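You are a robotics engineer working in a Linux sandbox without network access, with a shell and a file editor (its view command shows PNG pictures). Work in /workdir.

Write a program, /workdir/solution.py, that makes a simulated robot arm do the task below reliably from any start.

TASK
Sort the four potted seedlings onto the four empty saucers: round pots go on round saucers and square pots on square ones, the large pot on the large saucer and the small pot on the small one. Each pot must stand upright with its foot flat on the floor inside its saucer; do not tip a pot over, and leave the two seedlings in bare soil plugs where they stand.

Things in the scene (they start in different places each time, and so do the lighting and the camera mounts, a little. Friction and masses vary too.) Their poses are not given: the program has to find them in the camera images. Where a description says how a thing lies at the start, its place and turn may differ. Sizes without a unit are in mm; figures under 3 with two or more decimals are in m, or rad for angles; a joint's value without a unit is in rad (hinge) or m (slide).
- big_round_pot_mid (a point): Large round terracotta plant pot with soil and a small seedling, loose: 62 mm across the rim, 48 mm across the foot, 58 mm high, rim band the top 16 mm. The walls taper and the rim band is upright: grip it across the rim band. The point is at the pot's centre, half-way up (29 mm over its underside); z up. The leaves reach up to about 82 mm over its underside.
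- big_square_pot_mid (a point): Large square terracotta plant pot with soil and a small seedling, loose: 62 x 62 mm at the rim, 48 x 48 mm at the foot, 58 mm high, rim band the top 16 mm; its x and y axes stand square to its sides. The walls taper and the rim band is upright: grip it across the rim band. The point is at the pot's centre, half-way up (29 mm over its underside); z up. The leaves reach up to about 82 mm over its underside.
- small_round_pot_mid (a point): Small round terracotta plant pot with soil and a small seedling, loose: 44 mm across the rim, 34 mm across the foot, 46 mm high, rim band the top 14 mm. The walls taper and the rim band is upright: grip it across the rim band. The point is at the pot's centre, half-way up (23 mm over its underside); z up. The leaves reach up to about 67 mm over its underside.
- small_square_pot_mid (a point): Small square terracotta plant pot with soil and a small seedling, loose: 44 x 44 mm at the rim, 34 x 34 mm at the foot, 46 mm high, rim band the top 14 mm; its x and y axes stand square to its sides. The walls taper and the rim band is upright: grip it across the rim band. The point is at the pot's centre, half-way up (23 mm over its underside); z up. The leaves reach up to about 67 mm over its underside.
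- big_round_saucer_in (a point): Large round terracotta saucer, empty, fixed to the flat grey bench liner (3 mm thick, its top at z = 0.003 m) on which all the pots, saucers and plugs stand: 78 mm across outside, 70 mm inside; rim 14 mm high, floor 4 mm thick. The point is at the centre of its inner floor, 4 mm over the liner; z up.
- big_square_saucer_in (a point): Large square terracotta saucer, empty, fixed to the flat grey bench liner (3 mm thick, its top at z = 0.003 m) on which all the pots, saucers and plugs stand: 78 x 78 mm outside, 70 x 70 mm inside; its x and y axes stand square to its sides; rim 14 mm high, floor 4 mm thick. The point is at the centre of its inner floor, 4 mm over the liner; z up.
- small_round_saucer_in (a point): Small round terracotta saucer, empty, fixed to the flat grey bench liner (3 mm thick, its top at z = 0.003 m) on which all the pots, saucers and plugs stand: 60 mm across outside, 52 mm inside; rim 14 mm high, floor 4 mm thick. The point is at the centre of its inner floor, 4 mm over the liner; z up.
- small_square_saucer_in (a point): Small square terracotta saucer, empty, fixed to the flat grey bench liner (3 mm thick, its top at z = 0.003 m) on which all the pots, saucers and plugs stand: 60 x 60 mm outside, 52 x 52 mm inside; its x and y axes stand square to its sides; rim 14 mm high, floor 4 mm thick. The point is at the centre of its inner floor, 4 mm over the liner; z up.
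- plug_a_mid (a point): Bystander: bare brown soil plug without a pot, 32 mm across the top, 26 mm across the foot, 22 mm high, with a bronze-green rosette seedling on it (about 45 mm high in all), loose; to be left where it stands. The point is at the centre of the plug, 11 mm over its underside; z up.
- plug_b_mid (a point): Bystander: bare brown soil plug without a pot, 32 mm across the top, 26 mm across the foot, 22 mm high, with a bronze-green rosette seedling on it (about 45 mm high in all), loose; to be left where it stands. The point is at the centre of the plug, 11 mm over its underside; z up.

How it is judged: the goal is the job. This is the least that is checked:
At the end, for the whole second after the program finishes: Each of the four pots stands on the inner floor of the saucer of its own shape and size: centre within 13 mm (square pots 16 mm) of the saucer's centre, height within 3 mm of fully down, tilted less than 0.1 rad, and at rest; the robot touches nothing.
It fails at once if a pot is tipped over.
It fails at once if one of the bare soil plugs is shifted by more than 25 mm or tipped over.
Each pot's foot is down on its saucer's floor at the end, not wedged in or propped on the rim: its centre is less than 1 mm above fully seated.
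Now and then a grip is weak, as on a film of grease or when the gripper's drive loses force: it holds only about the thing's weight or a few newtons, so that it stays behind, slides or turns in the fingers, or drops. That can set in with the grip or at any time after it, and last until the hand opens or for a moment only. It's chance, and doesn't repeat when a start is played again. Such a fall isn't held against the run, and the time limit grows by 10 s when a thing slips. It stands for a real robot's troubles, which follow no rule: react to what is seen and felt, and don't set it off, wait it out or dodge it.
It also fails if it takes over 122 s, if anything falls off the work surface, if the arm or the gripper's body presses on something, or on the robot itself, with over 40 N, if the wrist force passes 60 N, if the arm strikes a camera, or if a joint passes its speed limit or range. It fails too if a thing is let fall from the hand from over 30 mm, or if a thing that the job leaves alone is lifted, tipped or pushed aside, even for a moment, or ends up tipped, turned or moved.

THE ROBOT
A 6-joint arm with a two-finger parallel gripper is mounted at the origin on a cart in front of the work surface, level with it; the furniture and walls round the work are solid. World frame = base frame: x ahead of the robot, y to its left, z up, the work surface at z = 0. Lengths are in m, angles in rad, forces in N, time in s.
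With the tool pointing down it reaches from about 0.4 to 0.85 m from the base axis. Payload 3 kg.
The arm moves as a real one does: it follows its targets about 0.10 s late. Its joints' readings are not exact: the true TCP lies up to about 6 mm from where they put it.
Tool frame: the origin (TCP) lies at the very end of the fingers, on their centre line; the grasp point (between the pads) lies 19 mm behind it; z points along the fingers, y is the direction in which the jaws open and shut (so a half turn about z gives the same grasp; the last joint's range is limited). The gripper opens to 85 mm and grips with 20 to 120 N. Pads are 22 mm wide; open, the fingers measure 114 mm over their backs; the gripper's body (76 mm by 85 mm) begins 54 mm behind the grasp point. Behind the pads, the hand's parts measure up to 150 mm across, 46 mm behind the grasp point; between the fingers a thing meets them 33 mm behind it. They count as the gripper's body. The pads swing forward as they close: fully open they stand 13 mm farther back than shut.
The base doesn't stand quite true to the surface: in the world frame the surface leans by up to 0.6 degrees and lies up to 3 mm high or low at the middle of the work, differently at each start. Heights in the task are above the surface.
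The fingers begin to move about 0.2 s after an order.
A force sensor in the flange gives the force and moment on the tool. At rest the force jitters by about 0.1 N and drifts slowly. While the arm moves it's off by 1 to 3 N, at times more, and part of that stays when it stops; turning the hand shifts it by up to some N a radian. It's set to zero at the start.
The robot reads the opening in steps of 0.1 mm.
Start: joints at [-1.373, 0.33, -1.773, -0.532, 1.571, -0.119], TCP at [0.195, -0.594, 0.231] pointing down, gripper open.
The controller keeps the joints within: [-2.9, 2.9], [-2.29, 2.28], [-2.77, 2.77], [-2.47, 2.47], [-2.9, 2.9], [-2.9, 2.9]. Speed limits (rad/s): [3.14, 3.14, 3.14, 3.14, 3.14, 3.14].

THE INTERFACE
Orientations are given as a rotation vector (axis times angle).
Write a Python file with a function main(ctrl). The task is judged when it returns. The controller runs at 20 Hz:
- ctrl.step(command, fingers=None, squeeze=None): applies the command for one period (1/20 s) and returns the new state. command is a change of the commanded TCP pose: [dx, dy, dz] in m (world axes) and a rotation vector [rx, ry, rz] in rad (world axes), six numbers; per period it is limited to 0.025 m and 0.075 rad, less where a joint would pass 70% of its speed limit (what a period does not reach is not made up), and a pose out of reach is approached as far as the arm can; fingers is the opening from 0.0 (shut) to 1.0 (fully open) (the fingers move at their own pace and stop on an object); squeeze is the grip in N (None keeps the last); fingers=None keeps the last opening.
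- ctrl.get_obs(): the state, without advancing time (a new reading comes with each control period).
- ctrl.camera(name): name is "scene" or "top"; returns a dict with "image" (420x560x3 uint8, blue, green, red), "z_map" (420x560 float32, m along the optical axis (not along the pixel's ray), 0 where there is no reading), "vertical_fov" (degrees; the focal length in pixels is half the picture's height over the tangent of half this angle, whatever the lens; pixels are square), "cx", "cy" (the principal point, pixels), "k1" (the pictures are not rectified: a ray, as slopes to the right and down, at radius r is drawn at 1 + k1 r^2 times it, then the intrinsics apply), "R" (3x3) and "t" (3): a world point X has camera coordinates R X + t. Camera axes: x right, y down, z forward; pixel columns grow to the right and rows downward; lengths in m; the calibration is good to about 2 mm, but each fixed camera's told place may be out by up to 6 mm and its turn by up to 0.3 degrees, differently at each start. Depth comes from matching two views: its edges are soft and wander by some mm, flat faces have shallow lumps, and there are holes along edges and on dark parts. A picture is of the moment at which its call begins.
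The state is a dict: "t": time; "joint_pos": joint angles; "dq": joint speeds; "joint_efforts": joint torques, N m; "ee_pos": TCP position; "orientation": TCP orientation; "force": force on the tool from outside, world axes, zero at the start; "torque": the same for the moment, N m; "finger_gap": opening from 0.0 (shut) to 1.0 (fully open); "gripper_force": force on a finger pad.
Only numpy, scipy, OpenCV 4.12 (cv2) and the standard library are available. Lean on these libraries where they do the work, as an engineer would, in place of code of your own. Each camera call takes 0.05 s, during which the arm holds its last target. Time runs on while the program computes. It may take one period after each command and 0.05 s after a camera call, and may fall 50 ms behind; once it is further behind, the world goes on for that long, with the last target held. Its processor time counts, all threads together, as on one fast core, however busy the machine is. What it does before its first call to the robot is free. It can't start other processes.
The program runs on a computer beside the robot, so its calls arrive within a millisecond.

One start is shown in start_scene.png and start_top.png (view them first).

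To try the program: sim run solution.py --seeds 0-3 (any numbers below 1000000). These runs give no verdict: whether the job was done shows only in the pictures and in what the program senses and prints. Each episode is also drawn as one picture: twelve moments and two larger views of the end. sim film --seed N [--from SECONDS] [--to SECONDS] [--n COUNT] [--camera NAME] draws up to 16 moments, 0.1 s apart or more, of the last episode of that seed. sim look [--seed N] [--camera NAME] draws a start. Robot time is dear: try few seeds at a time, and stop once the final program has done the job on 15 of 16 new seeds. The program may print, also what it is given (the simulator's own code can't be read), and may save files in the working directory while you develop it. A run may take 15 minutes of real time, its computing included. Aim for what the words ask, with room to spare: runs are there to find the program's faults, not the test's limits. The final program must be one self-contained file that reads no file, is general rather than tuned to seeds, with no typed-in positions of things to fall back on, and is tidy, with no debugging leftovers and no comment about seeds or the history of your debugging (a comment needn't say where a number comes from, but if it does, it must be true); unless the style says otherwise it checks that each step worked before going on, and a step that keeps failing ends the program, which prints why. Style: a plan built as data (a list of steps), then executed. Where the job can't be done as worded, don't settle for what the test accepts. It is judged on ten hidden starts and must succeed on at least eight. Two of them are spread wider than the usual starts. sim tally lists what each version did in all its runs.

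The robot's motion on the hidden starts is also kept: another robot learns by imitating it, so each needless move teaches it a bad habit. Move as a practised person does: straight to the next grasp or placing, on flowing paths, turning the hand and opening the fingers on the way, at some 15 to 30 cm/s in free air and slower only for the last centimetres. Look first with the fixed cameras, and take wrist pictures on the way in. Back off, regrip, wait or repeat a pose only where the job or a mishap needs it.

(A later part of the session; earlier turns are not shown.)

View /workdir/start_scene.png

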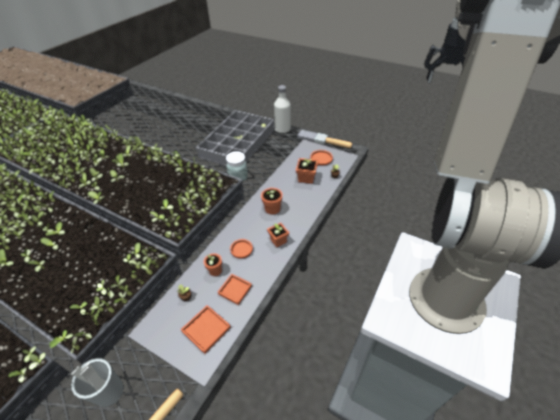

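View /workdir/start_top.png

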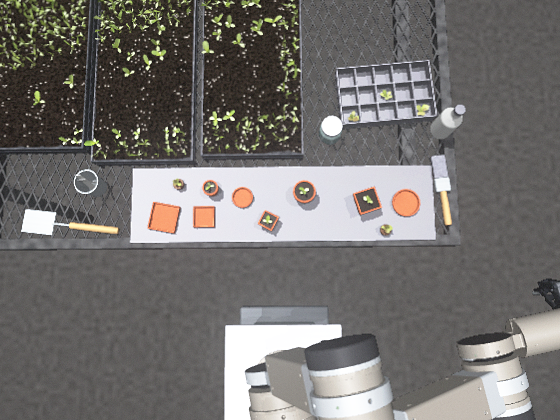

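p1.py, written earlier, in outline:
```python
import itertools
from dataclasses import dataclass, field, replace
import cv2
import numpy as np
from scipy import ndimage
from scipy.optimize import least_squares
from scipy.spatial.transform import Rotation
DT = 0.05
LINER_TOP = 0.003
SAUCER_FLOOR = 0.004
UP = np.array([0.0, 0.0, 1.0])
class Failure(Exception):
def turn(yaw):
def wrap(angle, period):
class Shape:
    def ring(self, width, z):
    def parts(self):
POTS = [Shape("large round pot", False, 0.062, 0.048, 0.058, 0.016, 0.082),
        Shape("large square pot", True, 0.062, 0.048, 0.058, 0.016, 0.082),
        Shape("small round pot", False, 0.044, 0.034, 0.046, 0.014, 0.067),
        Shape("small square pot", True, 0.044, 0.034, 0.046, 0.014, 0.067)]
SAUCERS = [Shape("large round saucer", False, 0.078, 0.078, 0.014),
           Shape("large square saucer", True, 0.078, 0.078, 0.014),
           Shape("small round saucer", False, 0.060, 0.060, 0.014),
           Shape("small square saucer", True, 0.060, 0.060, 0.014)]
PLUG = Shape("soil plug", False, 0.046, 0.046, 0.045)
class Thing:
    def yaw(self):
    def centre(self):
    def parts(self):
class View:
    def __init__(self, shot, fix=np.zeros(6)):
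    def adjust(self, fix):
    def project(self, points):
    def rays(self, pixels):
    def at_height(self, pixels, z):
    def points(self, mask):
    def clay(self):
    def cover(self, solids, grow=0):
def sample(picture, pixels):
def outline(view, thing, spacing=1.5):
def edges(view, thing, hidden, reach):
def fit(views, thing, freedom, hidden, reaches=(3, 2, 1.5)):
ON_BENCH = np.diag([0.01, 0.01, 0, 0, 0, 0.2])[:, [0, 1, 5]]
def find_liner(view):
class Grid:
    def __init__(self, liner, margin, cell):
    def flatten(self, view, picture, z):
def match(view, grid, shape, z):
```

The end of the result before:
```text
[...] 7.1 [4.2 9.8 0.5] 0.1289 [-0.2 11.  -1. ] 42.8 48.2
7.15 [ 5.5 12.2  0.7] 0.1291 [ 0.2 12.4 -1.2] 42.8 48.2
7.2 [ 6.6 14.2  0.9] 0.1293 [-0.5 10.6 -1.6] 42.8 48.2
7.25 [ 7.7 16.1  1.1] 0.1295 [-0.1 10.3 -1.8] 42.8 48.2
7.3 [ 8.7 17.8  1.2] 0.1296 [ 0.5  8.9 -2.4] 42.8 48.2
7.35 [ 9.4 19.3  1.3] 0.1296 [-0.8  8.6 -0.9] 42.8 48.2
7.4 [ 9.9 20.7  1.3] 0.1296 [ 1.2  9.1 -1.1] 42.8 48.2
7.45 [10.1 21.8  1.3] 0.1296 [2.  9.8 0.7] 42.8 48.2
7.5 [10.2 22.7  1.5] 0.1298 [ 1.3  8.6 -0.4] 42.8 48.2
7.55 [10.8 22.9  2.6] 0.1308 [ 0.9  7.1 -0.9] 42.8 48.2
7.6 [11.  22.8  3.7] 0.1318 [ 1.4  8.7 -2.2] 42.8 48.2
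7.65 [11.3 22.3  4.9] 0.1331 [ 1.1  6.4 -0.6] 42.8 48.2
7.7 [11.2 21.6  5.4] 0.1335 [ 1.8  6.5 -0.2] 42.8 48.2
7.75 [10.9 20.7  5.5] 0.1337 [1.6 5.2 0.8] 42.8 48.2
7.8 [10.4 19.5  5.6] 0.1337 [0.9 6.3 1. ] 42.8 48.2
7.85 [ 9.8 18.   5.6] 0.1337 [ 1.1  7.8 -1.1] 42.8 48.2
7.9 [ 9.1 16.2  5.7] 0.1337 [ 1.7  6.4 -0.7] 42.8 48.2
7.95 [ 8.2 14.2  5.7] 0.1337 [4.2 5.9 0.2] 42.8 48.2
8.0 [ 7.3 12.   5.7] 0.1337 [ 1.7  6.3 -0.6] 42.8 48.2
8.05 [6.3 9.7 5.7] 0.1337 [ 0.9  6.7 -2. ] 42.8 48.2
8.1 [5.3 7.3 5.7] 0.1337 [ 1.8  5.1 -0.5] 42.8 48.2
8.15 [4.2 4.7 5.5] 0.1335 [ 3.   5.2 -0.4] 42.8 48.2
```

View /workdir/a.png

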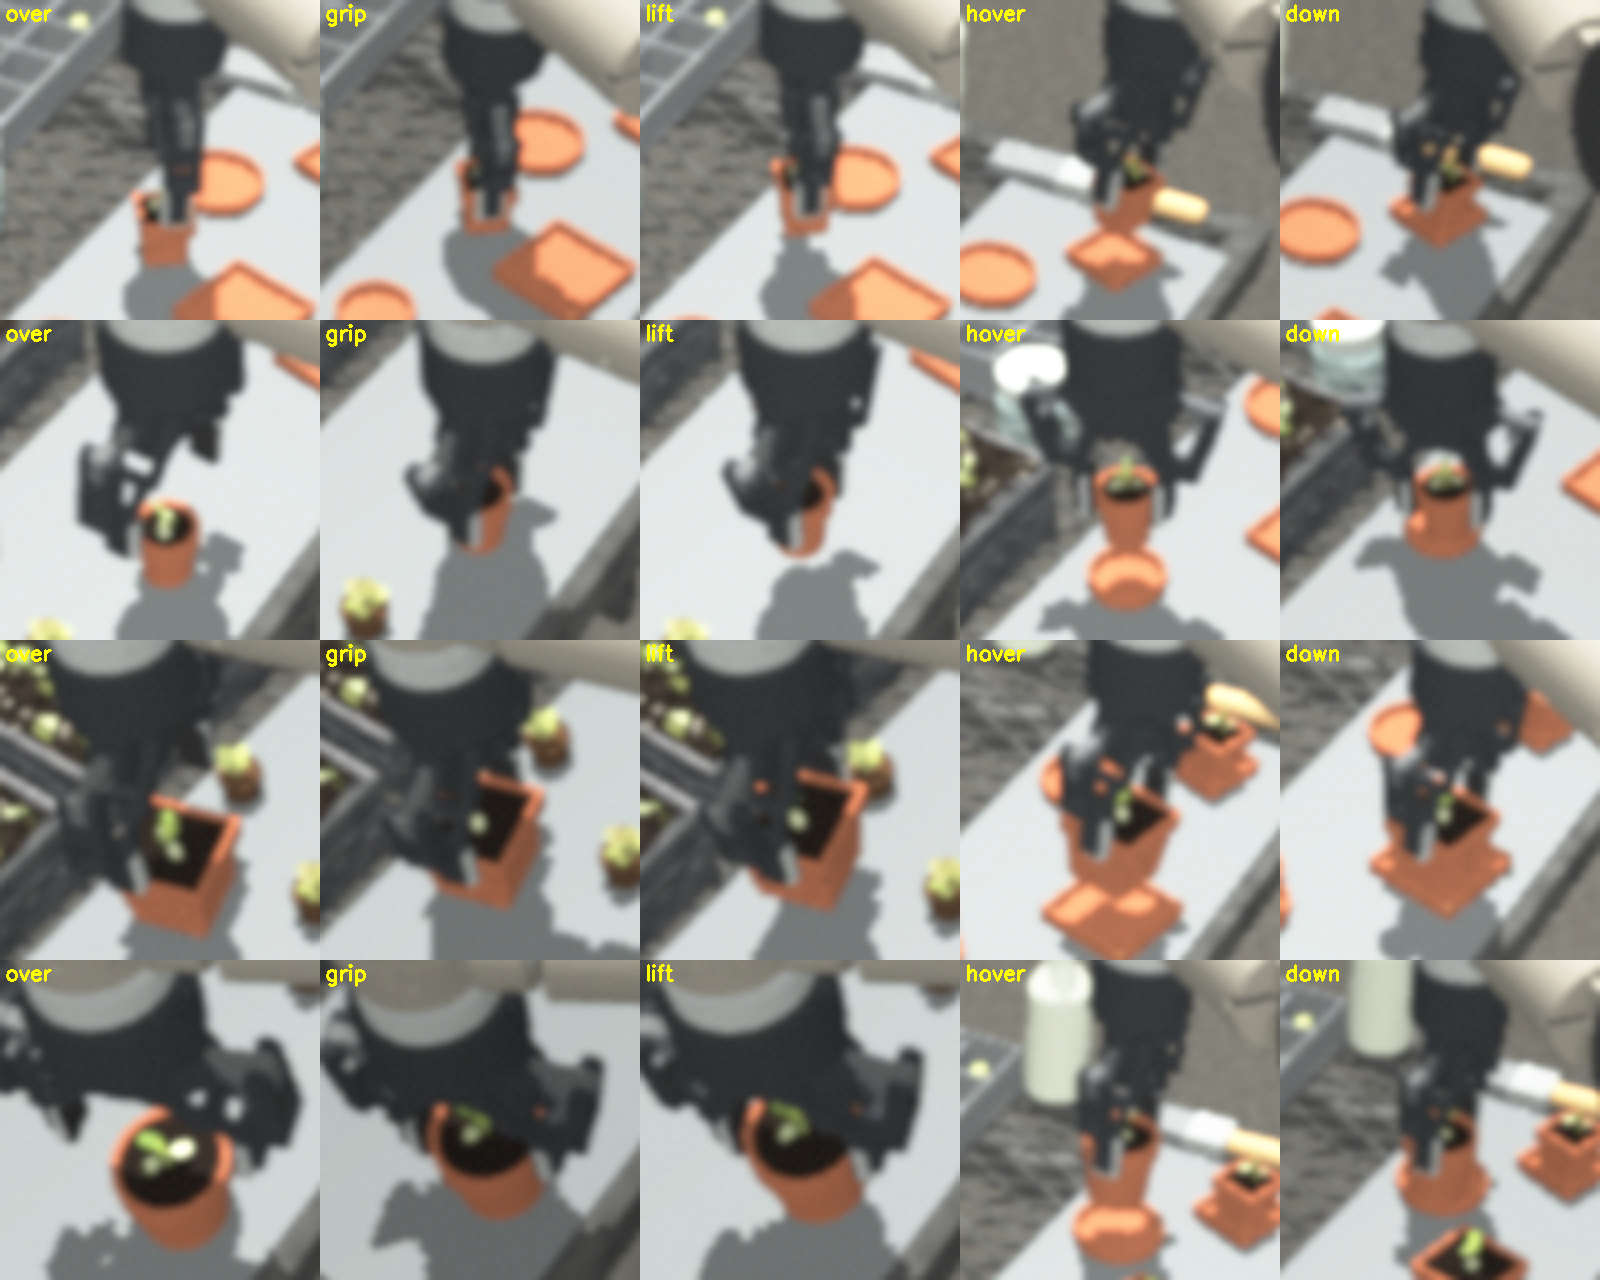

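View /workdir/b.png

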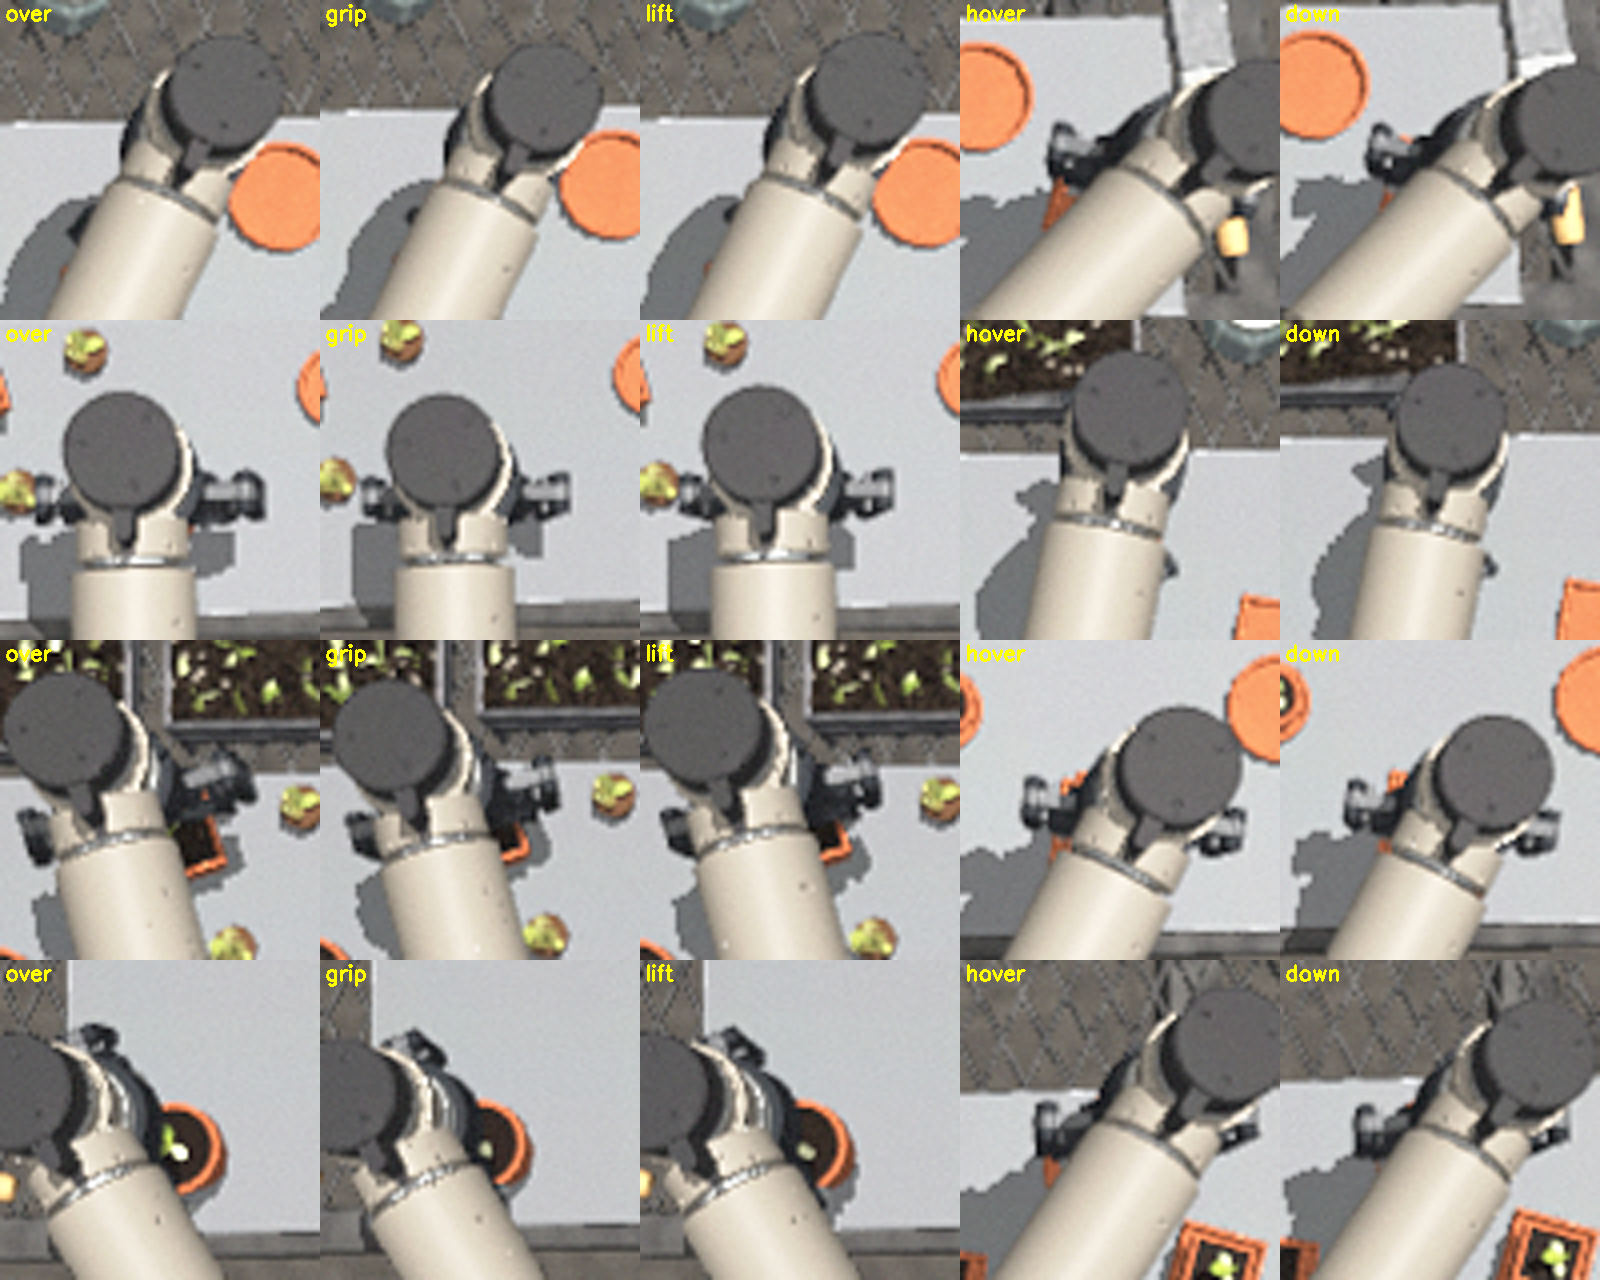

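```bash
cd /workdir; cat > t3.py <<'E'
from p1 import *
import pickle
fixes,plane,T,log,shots=pickle.load(open('ex2.pkl','rb'))
T=[Thing(s,p,r) for s,(p,r) in zip(POTS+SAUCERS,T)]
def hand(tcp,R,gap):
    h=gap/2;out=[]
    def box(levels,sg):
        return np.array([[sx*x,sg*y,-z] for z,x,y0,y1 in levels for sx in(-1,1) for y in(y0,y1)])@R.T+tcp
    back=.057-np.sqrt(.057**2-(h-.006)**2)
    for sg in(-1,1):
        out.append(box([(back,.011,h,h+.008),(back+.038,.012,h,h+.015)],sg))
        out.append(box([(back+.038,.018,h,h+.016),(back+.052,.018,0.01,h+.033),(.1,.018,0,.065)],sg))
    c=Shape('',False,0,0,0);out.append(np.r_[c.ring(.08,-.075),c.ring(.09,-.33)]@R.T+tcp)
    return out
tiles=[];tl2=[]
for k,s in enumerate(shots):
    i=(3,2,1,0)[k//5];o=s[1];R=Rotation.from_rotvec(o['orientation']).as_matrix();yaw=np.arctan2(R[1,0],R[0,0])
    v=View(s[2],fixes[1]);top=View(s[3],fixes[0])
    if s[0]=='over':pot=T[i]
    elif s[0]=='grip':pot=T[i];g=(o['ee_pos'],yaw)
    else:pot=Thing(T[i].shape,o['ee_pos']+turn(yaw-g[1])@(T[i].pos-g[0]),turn(yaw-g[1])@T[i].rot)
    others=[p for j,t in enumerate(T) if j!=i for p in t.parts()]
    hid=v.cover(hand(o['ee_pos'],R,o['finger_gap']*.085),0)|v.cover(others,1)
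    a,n,m=fit([v],pot,np.diag([.005,.005,0,0,0,.02])[:,[0,1,5]],[hid])
    d=(o['ee_pos']-a.pos)*1e3
    print(s[0],'tcp-pot',d.round(1),'tool',(d@turn(yaw))[:2].round(1),n,m,'yaw',round(yaw,2))
    if s[0]=='down':T[i]=a
    im=v.image.copy();im[hid,1]=np.clip(im[hid,1].astype(int)+50,0,255)
    im=cv2.resize(im,None,fx=4,fy=4,interpolation=cv2.INTER_CUBIC)
    for p in v.project(edges(v,a,hid,1.5)[0]):cv2.circle(im,tuple(np.round((p+.5)*4-.5).astype(int)),1,(255,0,0),-1)
    u=v.project(o['ee_pos']).astype(int)*4;tiles.append(cv2.copyMakeBorder(im,200,200,200,200,0)[u[1]+20:u[1]+340,u[0]+40:u[0]+360])
    # cap
    P=top.points(top.depth>0);m=np.linalg.norm(P[:,:2]-o['ee_pos'][:2],axis=1)<.025;m&=P[:,2]>.25
    P2=v.points(v.depth>0);m2=(np.linalg.norm(P2[:,:2]-o['ee_pos'][:2],axis=1)<.02)&(P2[:,2]>.25)
    print('     cap z',np.median(P[m,2])-o['ee_pos'][2],np.median(P2[m2,2])-o['ee_pos'][2])
    u=v.project(o['ee_pos']+[0,0,.3]).astype(int)*4;tl2.append(cv2.copyMakeBorder(im,200,200,200,200,0)[u[1]+20:u[1]+340,u[0]+40:u[0]+360])
cv2.imwrite('a.png',np.vstack([np.hstack(tiles[i:i+5]) for i in range(0,20,5)]))
E
python3 t3.py
```

View /workdir/a.png

```text
over tcp-pot [ 3.1 -2.4 63.7] tool [ 0.9 -3.8] 32 33 yaw 0.68
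     cap z 0.28712948619871925 0.2836757440540232
grip tcp-pot [ 6.7 -8.1 26.5] tool [  0.  -10.5] 31 32 yaw 0.68
     cap z 0.2878020733473284 0.28555355025257795
lift tcp-pot [ 7.3 -9.4 26.5] tool [ -0.3 -11.9] 25 25 yaw 0.68
     cap z 0.2873150068453954 0.2844586986600759
hover tcp-pot [ 5.3 -9.7 26.5] tool [ 8.  -7.7] 12 18 yaw -0.31
     cap z 0.28601970999978665 0.28265477779738707
down tcp-pot [ 3.5  5.1 26.5] tool [1.8 6. ] 3 6 yaw -0.31
     cap z 0.28536172421784173 0.2843125256863782
over tcp-pot [ 2.9 -0.5 63.5] tool [ 2.9 -0.5] 32 33 yaw 0.0
     cap z 0.2864927370128588 0.2857608095079915
grip tcp-pot [-0.6 -6.6 26.6] tool [-0.6 -6.6] 17 22 yaw 0.0
     cap z 0.288173890688455 0.286424978234332
lift tcp-pot [-2.  -6.3 26.6] tool [-2.  -6.3] 16 21 yaw 0.0
     cap z 0.28823081755377983 0.28611804046243705
hover tcp-pot [ 2.3 -0.2 26.6] tool [1.1 2.1] 15 16 yaw -1.2
     cap z 0.28585709207541554 0.2846557484453204
down tcp-pot [-1.3  0.2 26.6] tool [-0.7 -1.1] 1 1 yaw -1.2
     cap z 0.28609842813914316 0.28646562368983464
over tcp-pot [ 2.6 -1.  75.2] tool [ 2.3 -1.6] 48 57 yaw 0.28
     cap z 0.2865293136710668 0.28675056983939917
grip tcp-pot [ 2.1 -6.  39. ] tool [ 0.3 -6.4] 42 47 yaw 0.28
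     cap z 0.2875397010754201 0.28708873449359246
lift tcp-pot [ 1.9 -5.5 39. ] tool [ 0.3 -5.8] 39 48 yaw 0.28
     cap z 0.28767277870397306 0.2865802528449001
hover tcp-pot [-0.7 -3.7 39. ] tool [-0.  -3.8] 23 26 yaw -0.18
     cap z 0.28448132875951404 0.2873483533487242
down tcp-pot [ 0.9 -8.8 39. ] tool [ 2.4 -8.5] 9 12 yaw -0.18
     cap z 0.28582925319716457 0.2856067013719009
over tcp-pot [ 1.7  0.6 74.9] tool [0.1 1.8] 40 41 yaw -1.2
     cap z 0.2871001879090535 0.2874519772379841
grip tcp-pot [ 3.7  1.9 39.1] tool [-0.5  4.2] 29 30 yaw -1.2
     cap z 0.2871644675275853 0.2867025488271683
lift tcp-pot [ 3.9  2.4 39.1] tool [-0.8  4.5] 29 32 yaw -1.2
     cap z 0.2882419081270079 0.287168584927071
hover tcp-pot [-3.3 -4.5 39.1] tool [-3.3 -4.5] 21 24 yaw 0.0
     cap z 0.28654415944022205 0.2827629525988864
down tcp-pot [-4.  -3.  39.1] tool [-4. -3.] 5 8 yaw 0.0
     cap z 0.286007820081814 0.28452752170063156
```

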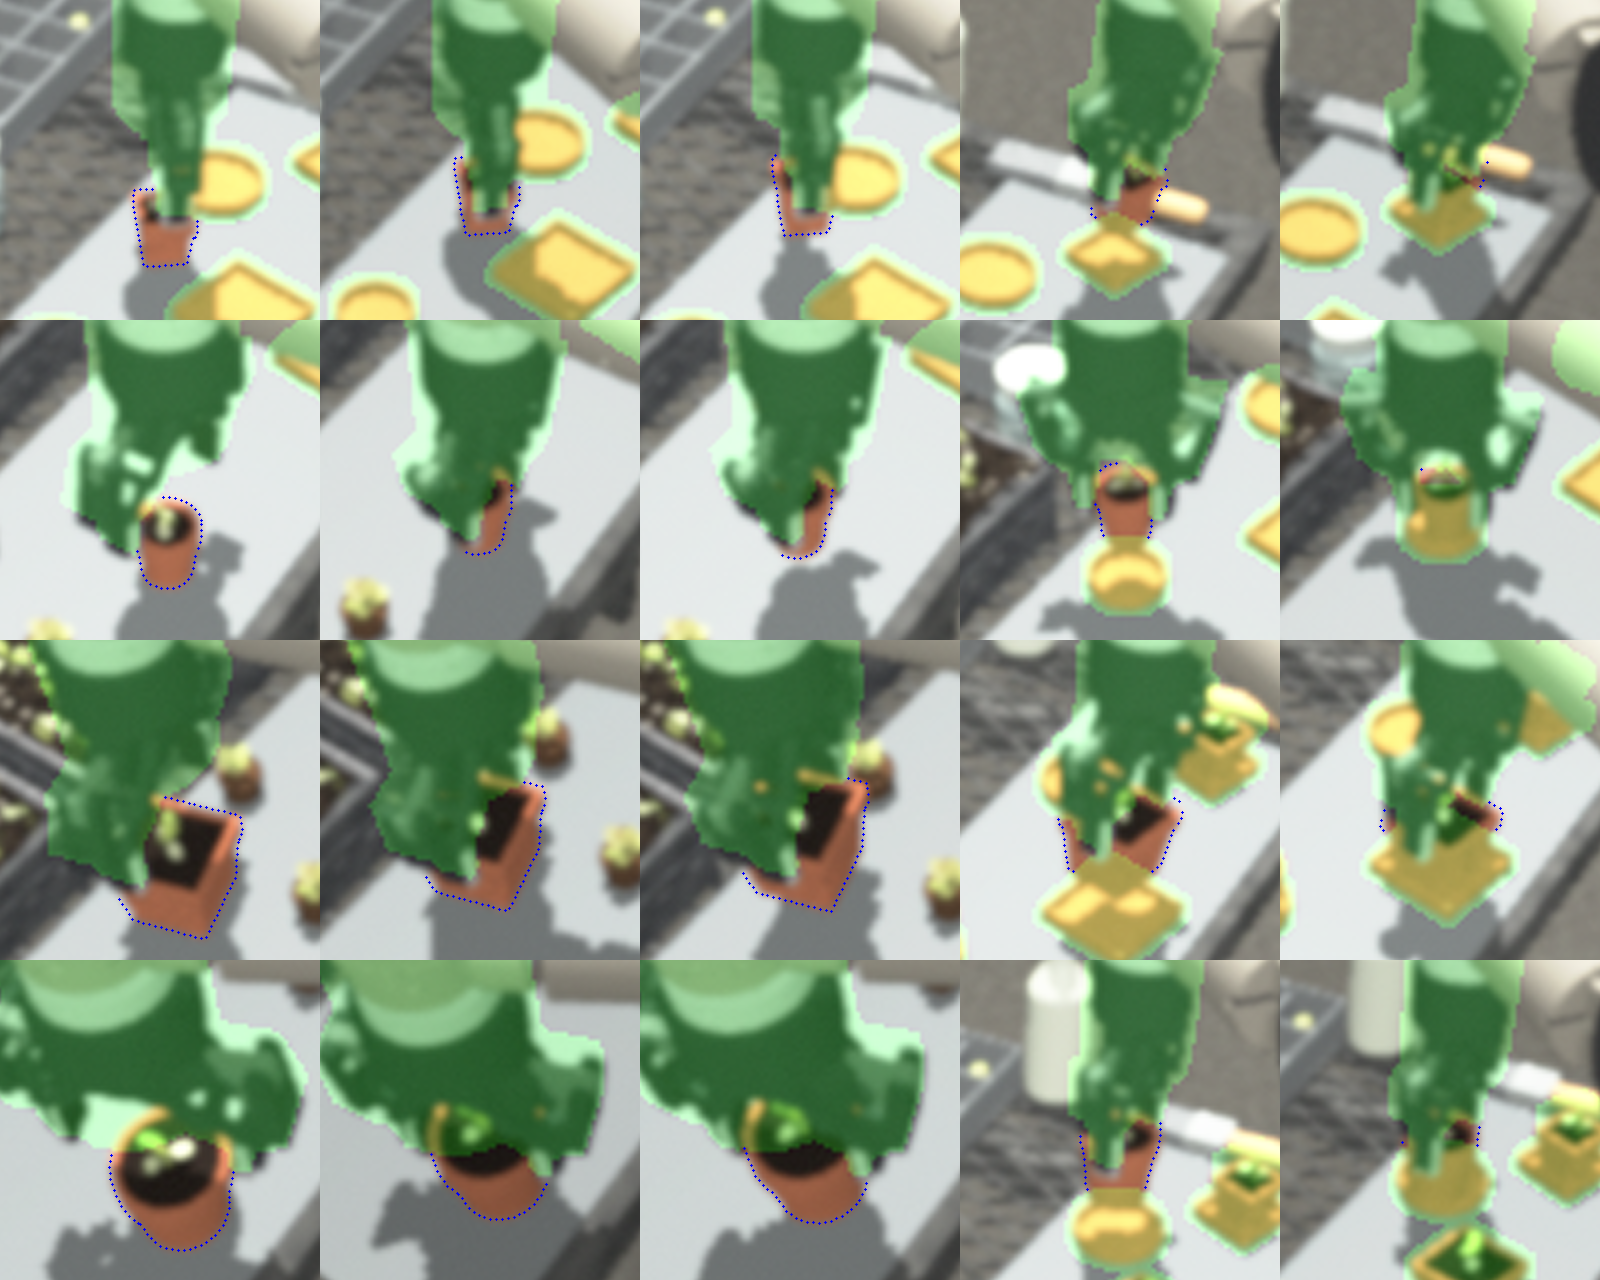

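```bash
cd /workdir; cat > t4.py <<'E'
from p1 import *
import pickle
fixes,plane,T,log,shots=pickle.load(open('ex2.pkl','rb'))
rows=[]
for ci in(2,3):
  tiles=[]
  for s in [shots[i] for i in(1,3,6,8,11,13,16,18)]:
    v=View(s[ci],fixes[3-ci]);c=s[1]['ee_pos']+[0,0,.287];u=v.project(c).astype(int)*5
    im=cv2.resize(v.image,None,fx=5,fy=5,interpolation=cv2.INTER_CUBIC)
    for p in v.project(Shape('',False,0,0,0).ring(.061,0)+c):cv2.circle(im,tuple(np.round((p+.5)*5-.5).astype(int)),1,(0,0,255),-1)
    tiles.append(cv2.copyMakeBorder(im,200,200,200,200,0)[u[1]+30:u[1]+430,u[0]:u[0]+400])
  rows+=[np.hstack(tiles[:4]),np.hstack(tiles[4:])]
cv2.imwrite('a.png',np.vstack(rows))
E
python3 t4.py
```

View /workdir/a.png

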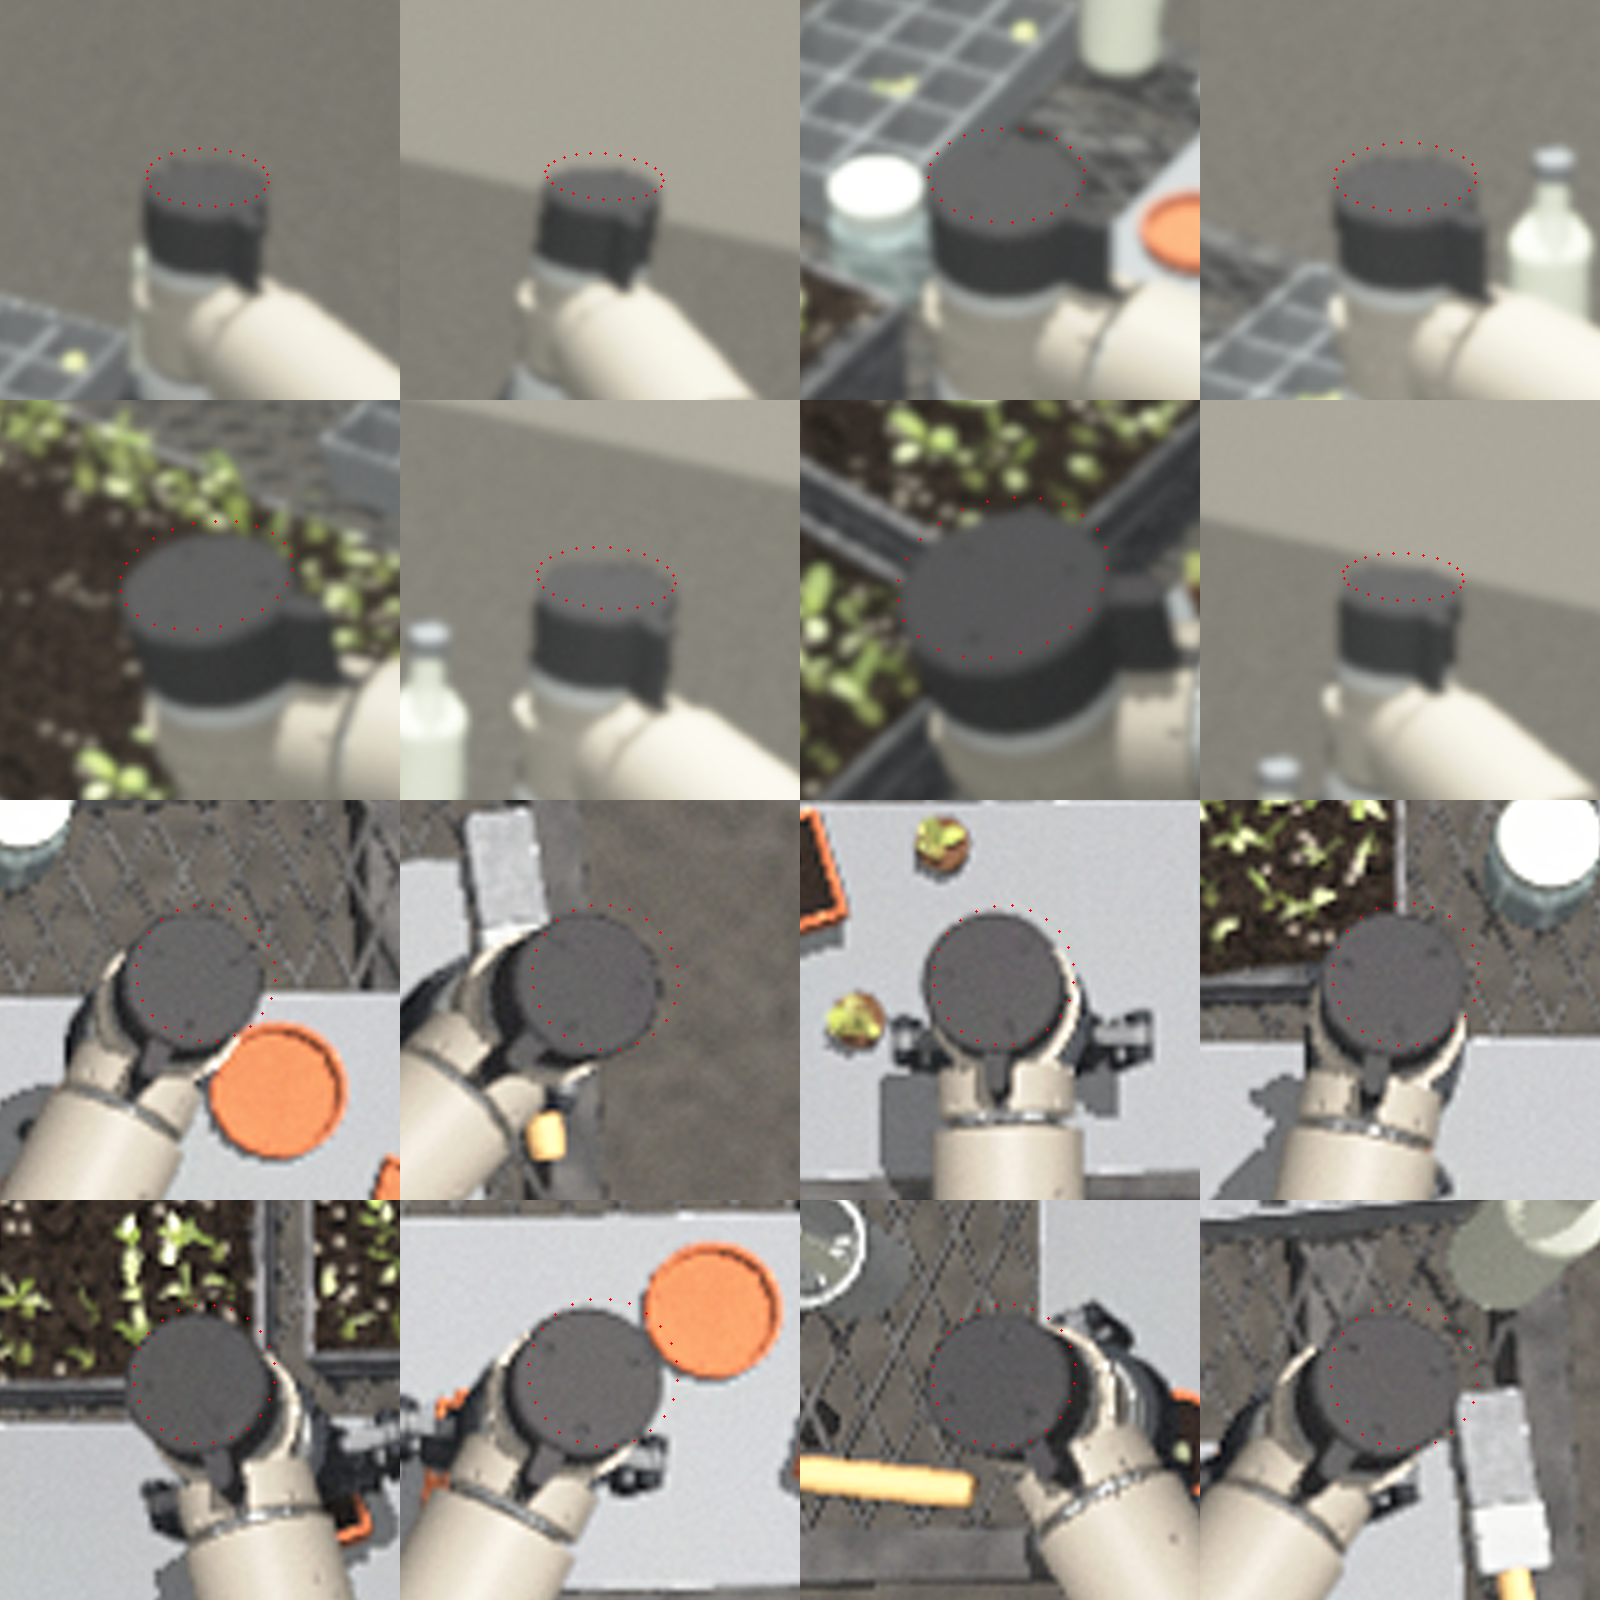

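```bash
cd /workdir; cat > p3.py <<'E'
CAP_RADIUS, CAP_ABOVE_TCP = 0.0305, 0.284
def find_cap(view, guess):
    """Pixel of the centre of the grey cap on top of the wrist, or None."""
    a = np.arange(48) * np.pi / 24
    centre = view.project(guess)
    spokes = view.project(guess + CAP_RADIUS * np.c_[np.cos(a), np.sin(a), 0 * a]) - centre
    tangents = np.roll(spokes, -1, 0) - np.roll(spokes, 1, 0)
    normals = tangents[:, ::-1] * [1, -1] / np.linalg.norm(tangents, axis=1, keepdims=True)
    normals *= np.sign((normals * spokes).sum(1, keepdims=True))
    picture = view.image.astype(np.float32)
    face = np.median(sample(picture, centre + 0.3 * spokes[None])[0], 0)
    for reach in (6, 4, 2.5):
        steps = np.arange(-reach, reach + 2, 0.25)
        contrast = np.linalg.norm(sample(picture, (centre + spokes)[:, None] + normals[:, None] * steps[:, None]) - face, axis=-1)
        first = (contrast > 20).argmax(1)
        beyond = np.arange(len(steps)) - first[:, None]
        level = (contrast * ((beyond >= 0) & (beyond <= 6))).max(1, keepdims=True)
        offset = steps[(contrast > level / 2).argmax(1)] - 0.125
        found = (first > 0) & (first < len(steps) - 6)
        if found.sum() < 20:
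            return None
        J = np.c_[normals, np.ones(48)][found]
        x = np.zeros(3)
        for scale in (reach, 2, 1, 0.5, 0.5):
            w = 1 / (1 + ((offset[found] - J @ x) / scale) ** 2)
            x = np.linalg.solve((J.T * w) @ J + np.diag([0.01, 0.01, 10]), (J.T * w) @ offset[found])
        centre = centre + x[:2]
    find_cap.info=((np.abs(offset[found] - J @ x) < 0.6).sum(),x[2].round(2))
    return centre
E
cat > t5.py <<'E'
from p1 import *
exec(open('p3.py').read())
import pickle
fixes,plane,T,log,shots=pickle.load(open('ex2.pkl','rb'))
for s in shots:
    o=s[1];R=Rotation.from_rotvec(o['orientation']).as_matrix();c=o['ee_pos']-R[:,2]*CAP_ABOVE_TCP
    A=np.zeros((3,3));b=np.zeros(3);info=[]
    for ci in(3,2):
        v=View(s[ci],fixes[3-ci]);px=find_cap(v,c)
        if px is None:info.append(None);continue
        r=v.rays(px);r/=np.linalg.norm(r);M=np.eye(3)-np.outer(r,r);A+=M;b+=M@v.eye;info+=[((c-v.at_height(px,c[2]))*1e3).round(1)[:2],*map(float,find_cap.info)]
    e=(c-np.linalg.lstsq(A,b,rcond=None)[0])*1e3
    print('%6s'%s[0],o['ee_pos'].round(2),e.round(1),'ytool',(e@turn(np.arctan2(R[1,0],R[0,0])))[1].round(1),info,R[:2,2].round(4))
E
python3 t5.py
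```

```text
  over [ 0.53 -0.19  0.07] [ 3.1 -5.7 -0.8] ytool -6.4 [array([ 3. , -5.5]), 29.0, -0.4, array([ 2.1, -4.1]), 38.0, 0.03] [ 0.0051 -0.0026]
  grip [ 0.53 -0.19  0.03] [ 3.1 -5.2 -0.8] ytool -6.0 [array([ 2.9, -5.1]), 30.0, -0.33, array([ 2.5, -3.8]), 33.0, 0.02] [0.0011 0.0008]
  lift [ 0.53 -0.19  0.07] [ 2.5 -5.2 -0.4] ytool -5.6 [array([ 2.7, -5. ]), 29.0, -0.33, array([ 1.7, -4.4]), 38.0, -0.02] [-0.0012  0.002 ]
 hover [ 0.46 -0.36  0.08] [ 1.3 -6.1  1.4] ytool -5.4 [array([ 1.2, -6.7]), 28.0, -0.47, array([ 2.9, -9.4]), 39.0, -0.23] [ 0.0032 -0.0014]
  down [ 0.46 -0.36  0.04] [ 1.6 -5.9  0.3] ytool -5.1 [array([ 0.8, -6.3]), 31.0, -0.38, array([ 2.7, -6.3]), 36.0, -0.03] [ 0.0042 -0.0024]
  over [0.45 0.08 0.07] [ 1.6 -4.6 -1.5] ytool -4.6 [array([ 1.7, -4.6]), 44.0, -0.1, array([ 0.1, -2.8]), 32.0, 0.05] [0.006  0.0001]
  grip [0.45 0.08 0.03] [ 1.5 -4.9 -2.3] ytool -4.9 [array([ 1.6, -4.8]), 46.0, -0.1, array([-0.7, -2.5]), 30.0, 0.17] [ 0.0014 -0.0008]
  lift [0.44 0.08 0.07] [ 1.3 -4.8 -1.6] ytool -4.8 [array([ 1.3, -4.8]), 43.0, -0.1, array([-0.3, -2.8]), 30.0, -0.07] [-0.0016 -0.0009]
 hover [ 0.54 -0.04  0.08] [ 2.7 -4.8 -1. ] ytool 0.8 [array([ 2.4, -4.8]), 34.0, -0.32, array([ 1.7, -3.1]), 38.0, 0.08] [ 0.0026 -0.0014]
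  down [ 0.54 -0.04  0.03] [ 3.1 -4.8 -1.3] ytool 1.1 [array([ 2.7, -4.8]), 32.0, -0.33, array([ 2., -3.]), 36.0, 0.06] [ 0.0026 -0.0021]
  over [0.54 0.22 0.08] [ 3.2 -3.6 -1.4] ytool -4.4 [array([ 2.5, -4.3]), 41.0, -0.13, array([ 2.1, -2.3]), 31.0, -0.04] [ 0.0032 -0.0007]
  grip [0.54 0.22 0.04] [ 2.7 -4.1 -1. ] ytool -4.7 [array([ 2.5, -4.3]), 38.0, -0.07, array([ 1.7, -3.3]), 42.0, -0.27] [0.0028 0.0008]
  lift [0.54 0.22 0.08] [ 2.6 -3.8 -1.4] ytool -4.4 [array([ 1.6, -4.6]), 36.0, -0.1, array([ 1.9, -2.4]), 27.0, -0.01] [-0.0067 -0.0018]
 hover [ 0.44 -0.16  0.09] [ 2.1 -4.7 -0.7] ytool -4.2 [array([ 1.5, -4.8]), 42.0, -0.08, array([ 2.1, -3.3]), 34.0, 0.02] [ 0.0047 -0.0025]
  down [ 0.44 -0.16  0.05] [ 1.3 -5.  -0.9] ytool -4.7 [array([ 1.5, -4.7]), 44.0, -0.08, array([ 0.3, -3.6]), 38.0, 0.01] [ 0.0059 -0.003 ]
  over [0.43 0.34 0.08] [ 2.5 -3.  -1. ] ytool 1.3 [array([ 2.5, -3.3]), 30.0, -0.23, array([ 1.5, -2.6]), 31.0, -0.19] [0.0006 0.0007]
  grip [0.43 0.34 0.04] [ 2.  -3.2 -1.1] ytool 0.8 [array([ 1.8, -3.6]), 34.0, -0.17, array([ 1.3, -2.6]), 36.0, -0.24] [0.0014 0.0012]
  lift [0.43 0.34 0.08] [ 2.4 -3.4 -1.4] ytool 1.0 [array([ 2.2, -3.8]), 30.0, -0.25, array([ 1.2, -2.7]), 34.0, -0.16] [-0.0053 -0.0044]
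 hover [ 0.54 -0.28  0.09] [ 1.8 -4.6  0.9] ytool -4.6 [array([ 1.8, -5. ]), 28.0, -0.17, array([ 3.2, -6.7]), 41.0, -0.04] [ 0.0012 -0.0022]
  down [ 0.54 -0.28  0.05] [ 2.  -4.9  0.2] ytool -4.9 [array([ 1.8, -5. ]), 31.0, -0.12, array([ 2.4, -5.4]), 43.0, 0.18] [ 0.0044 -0.002 ]
```

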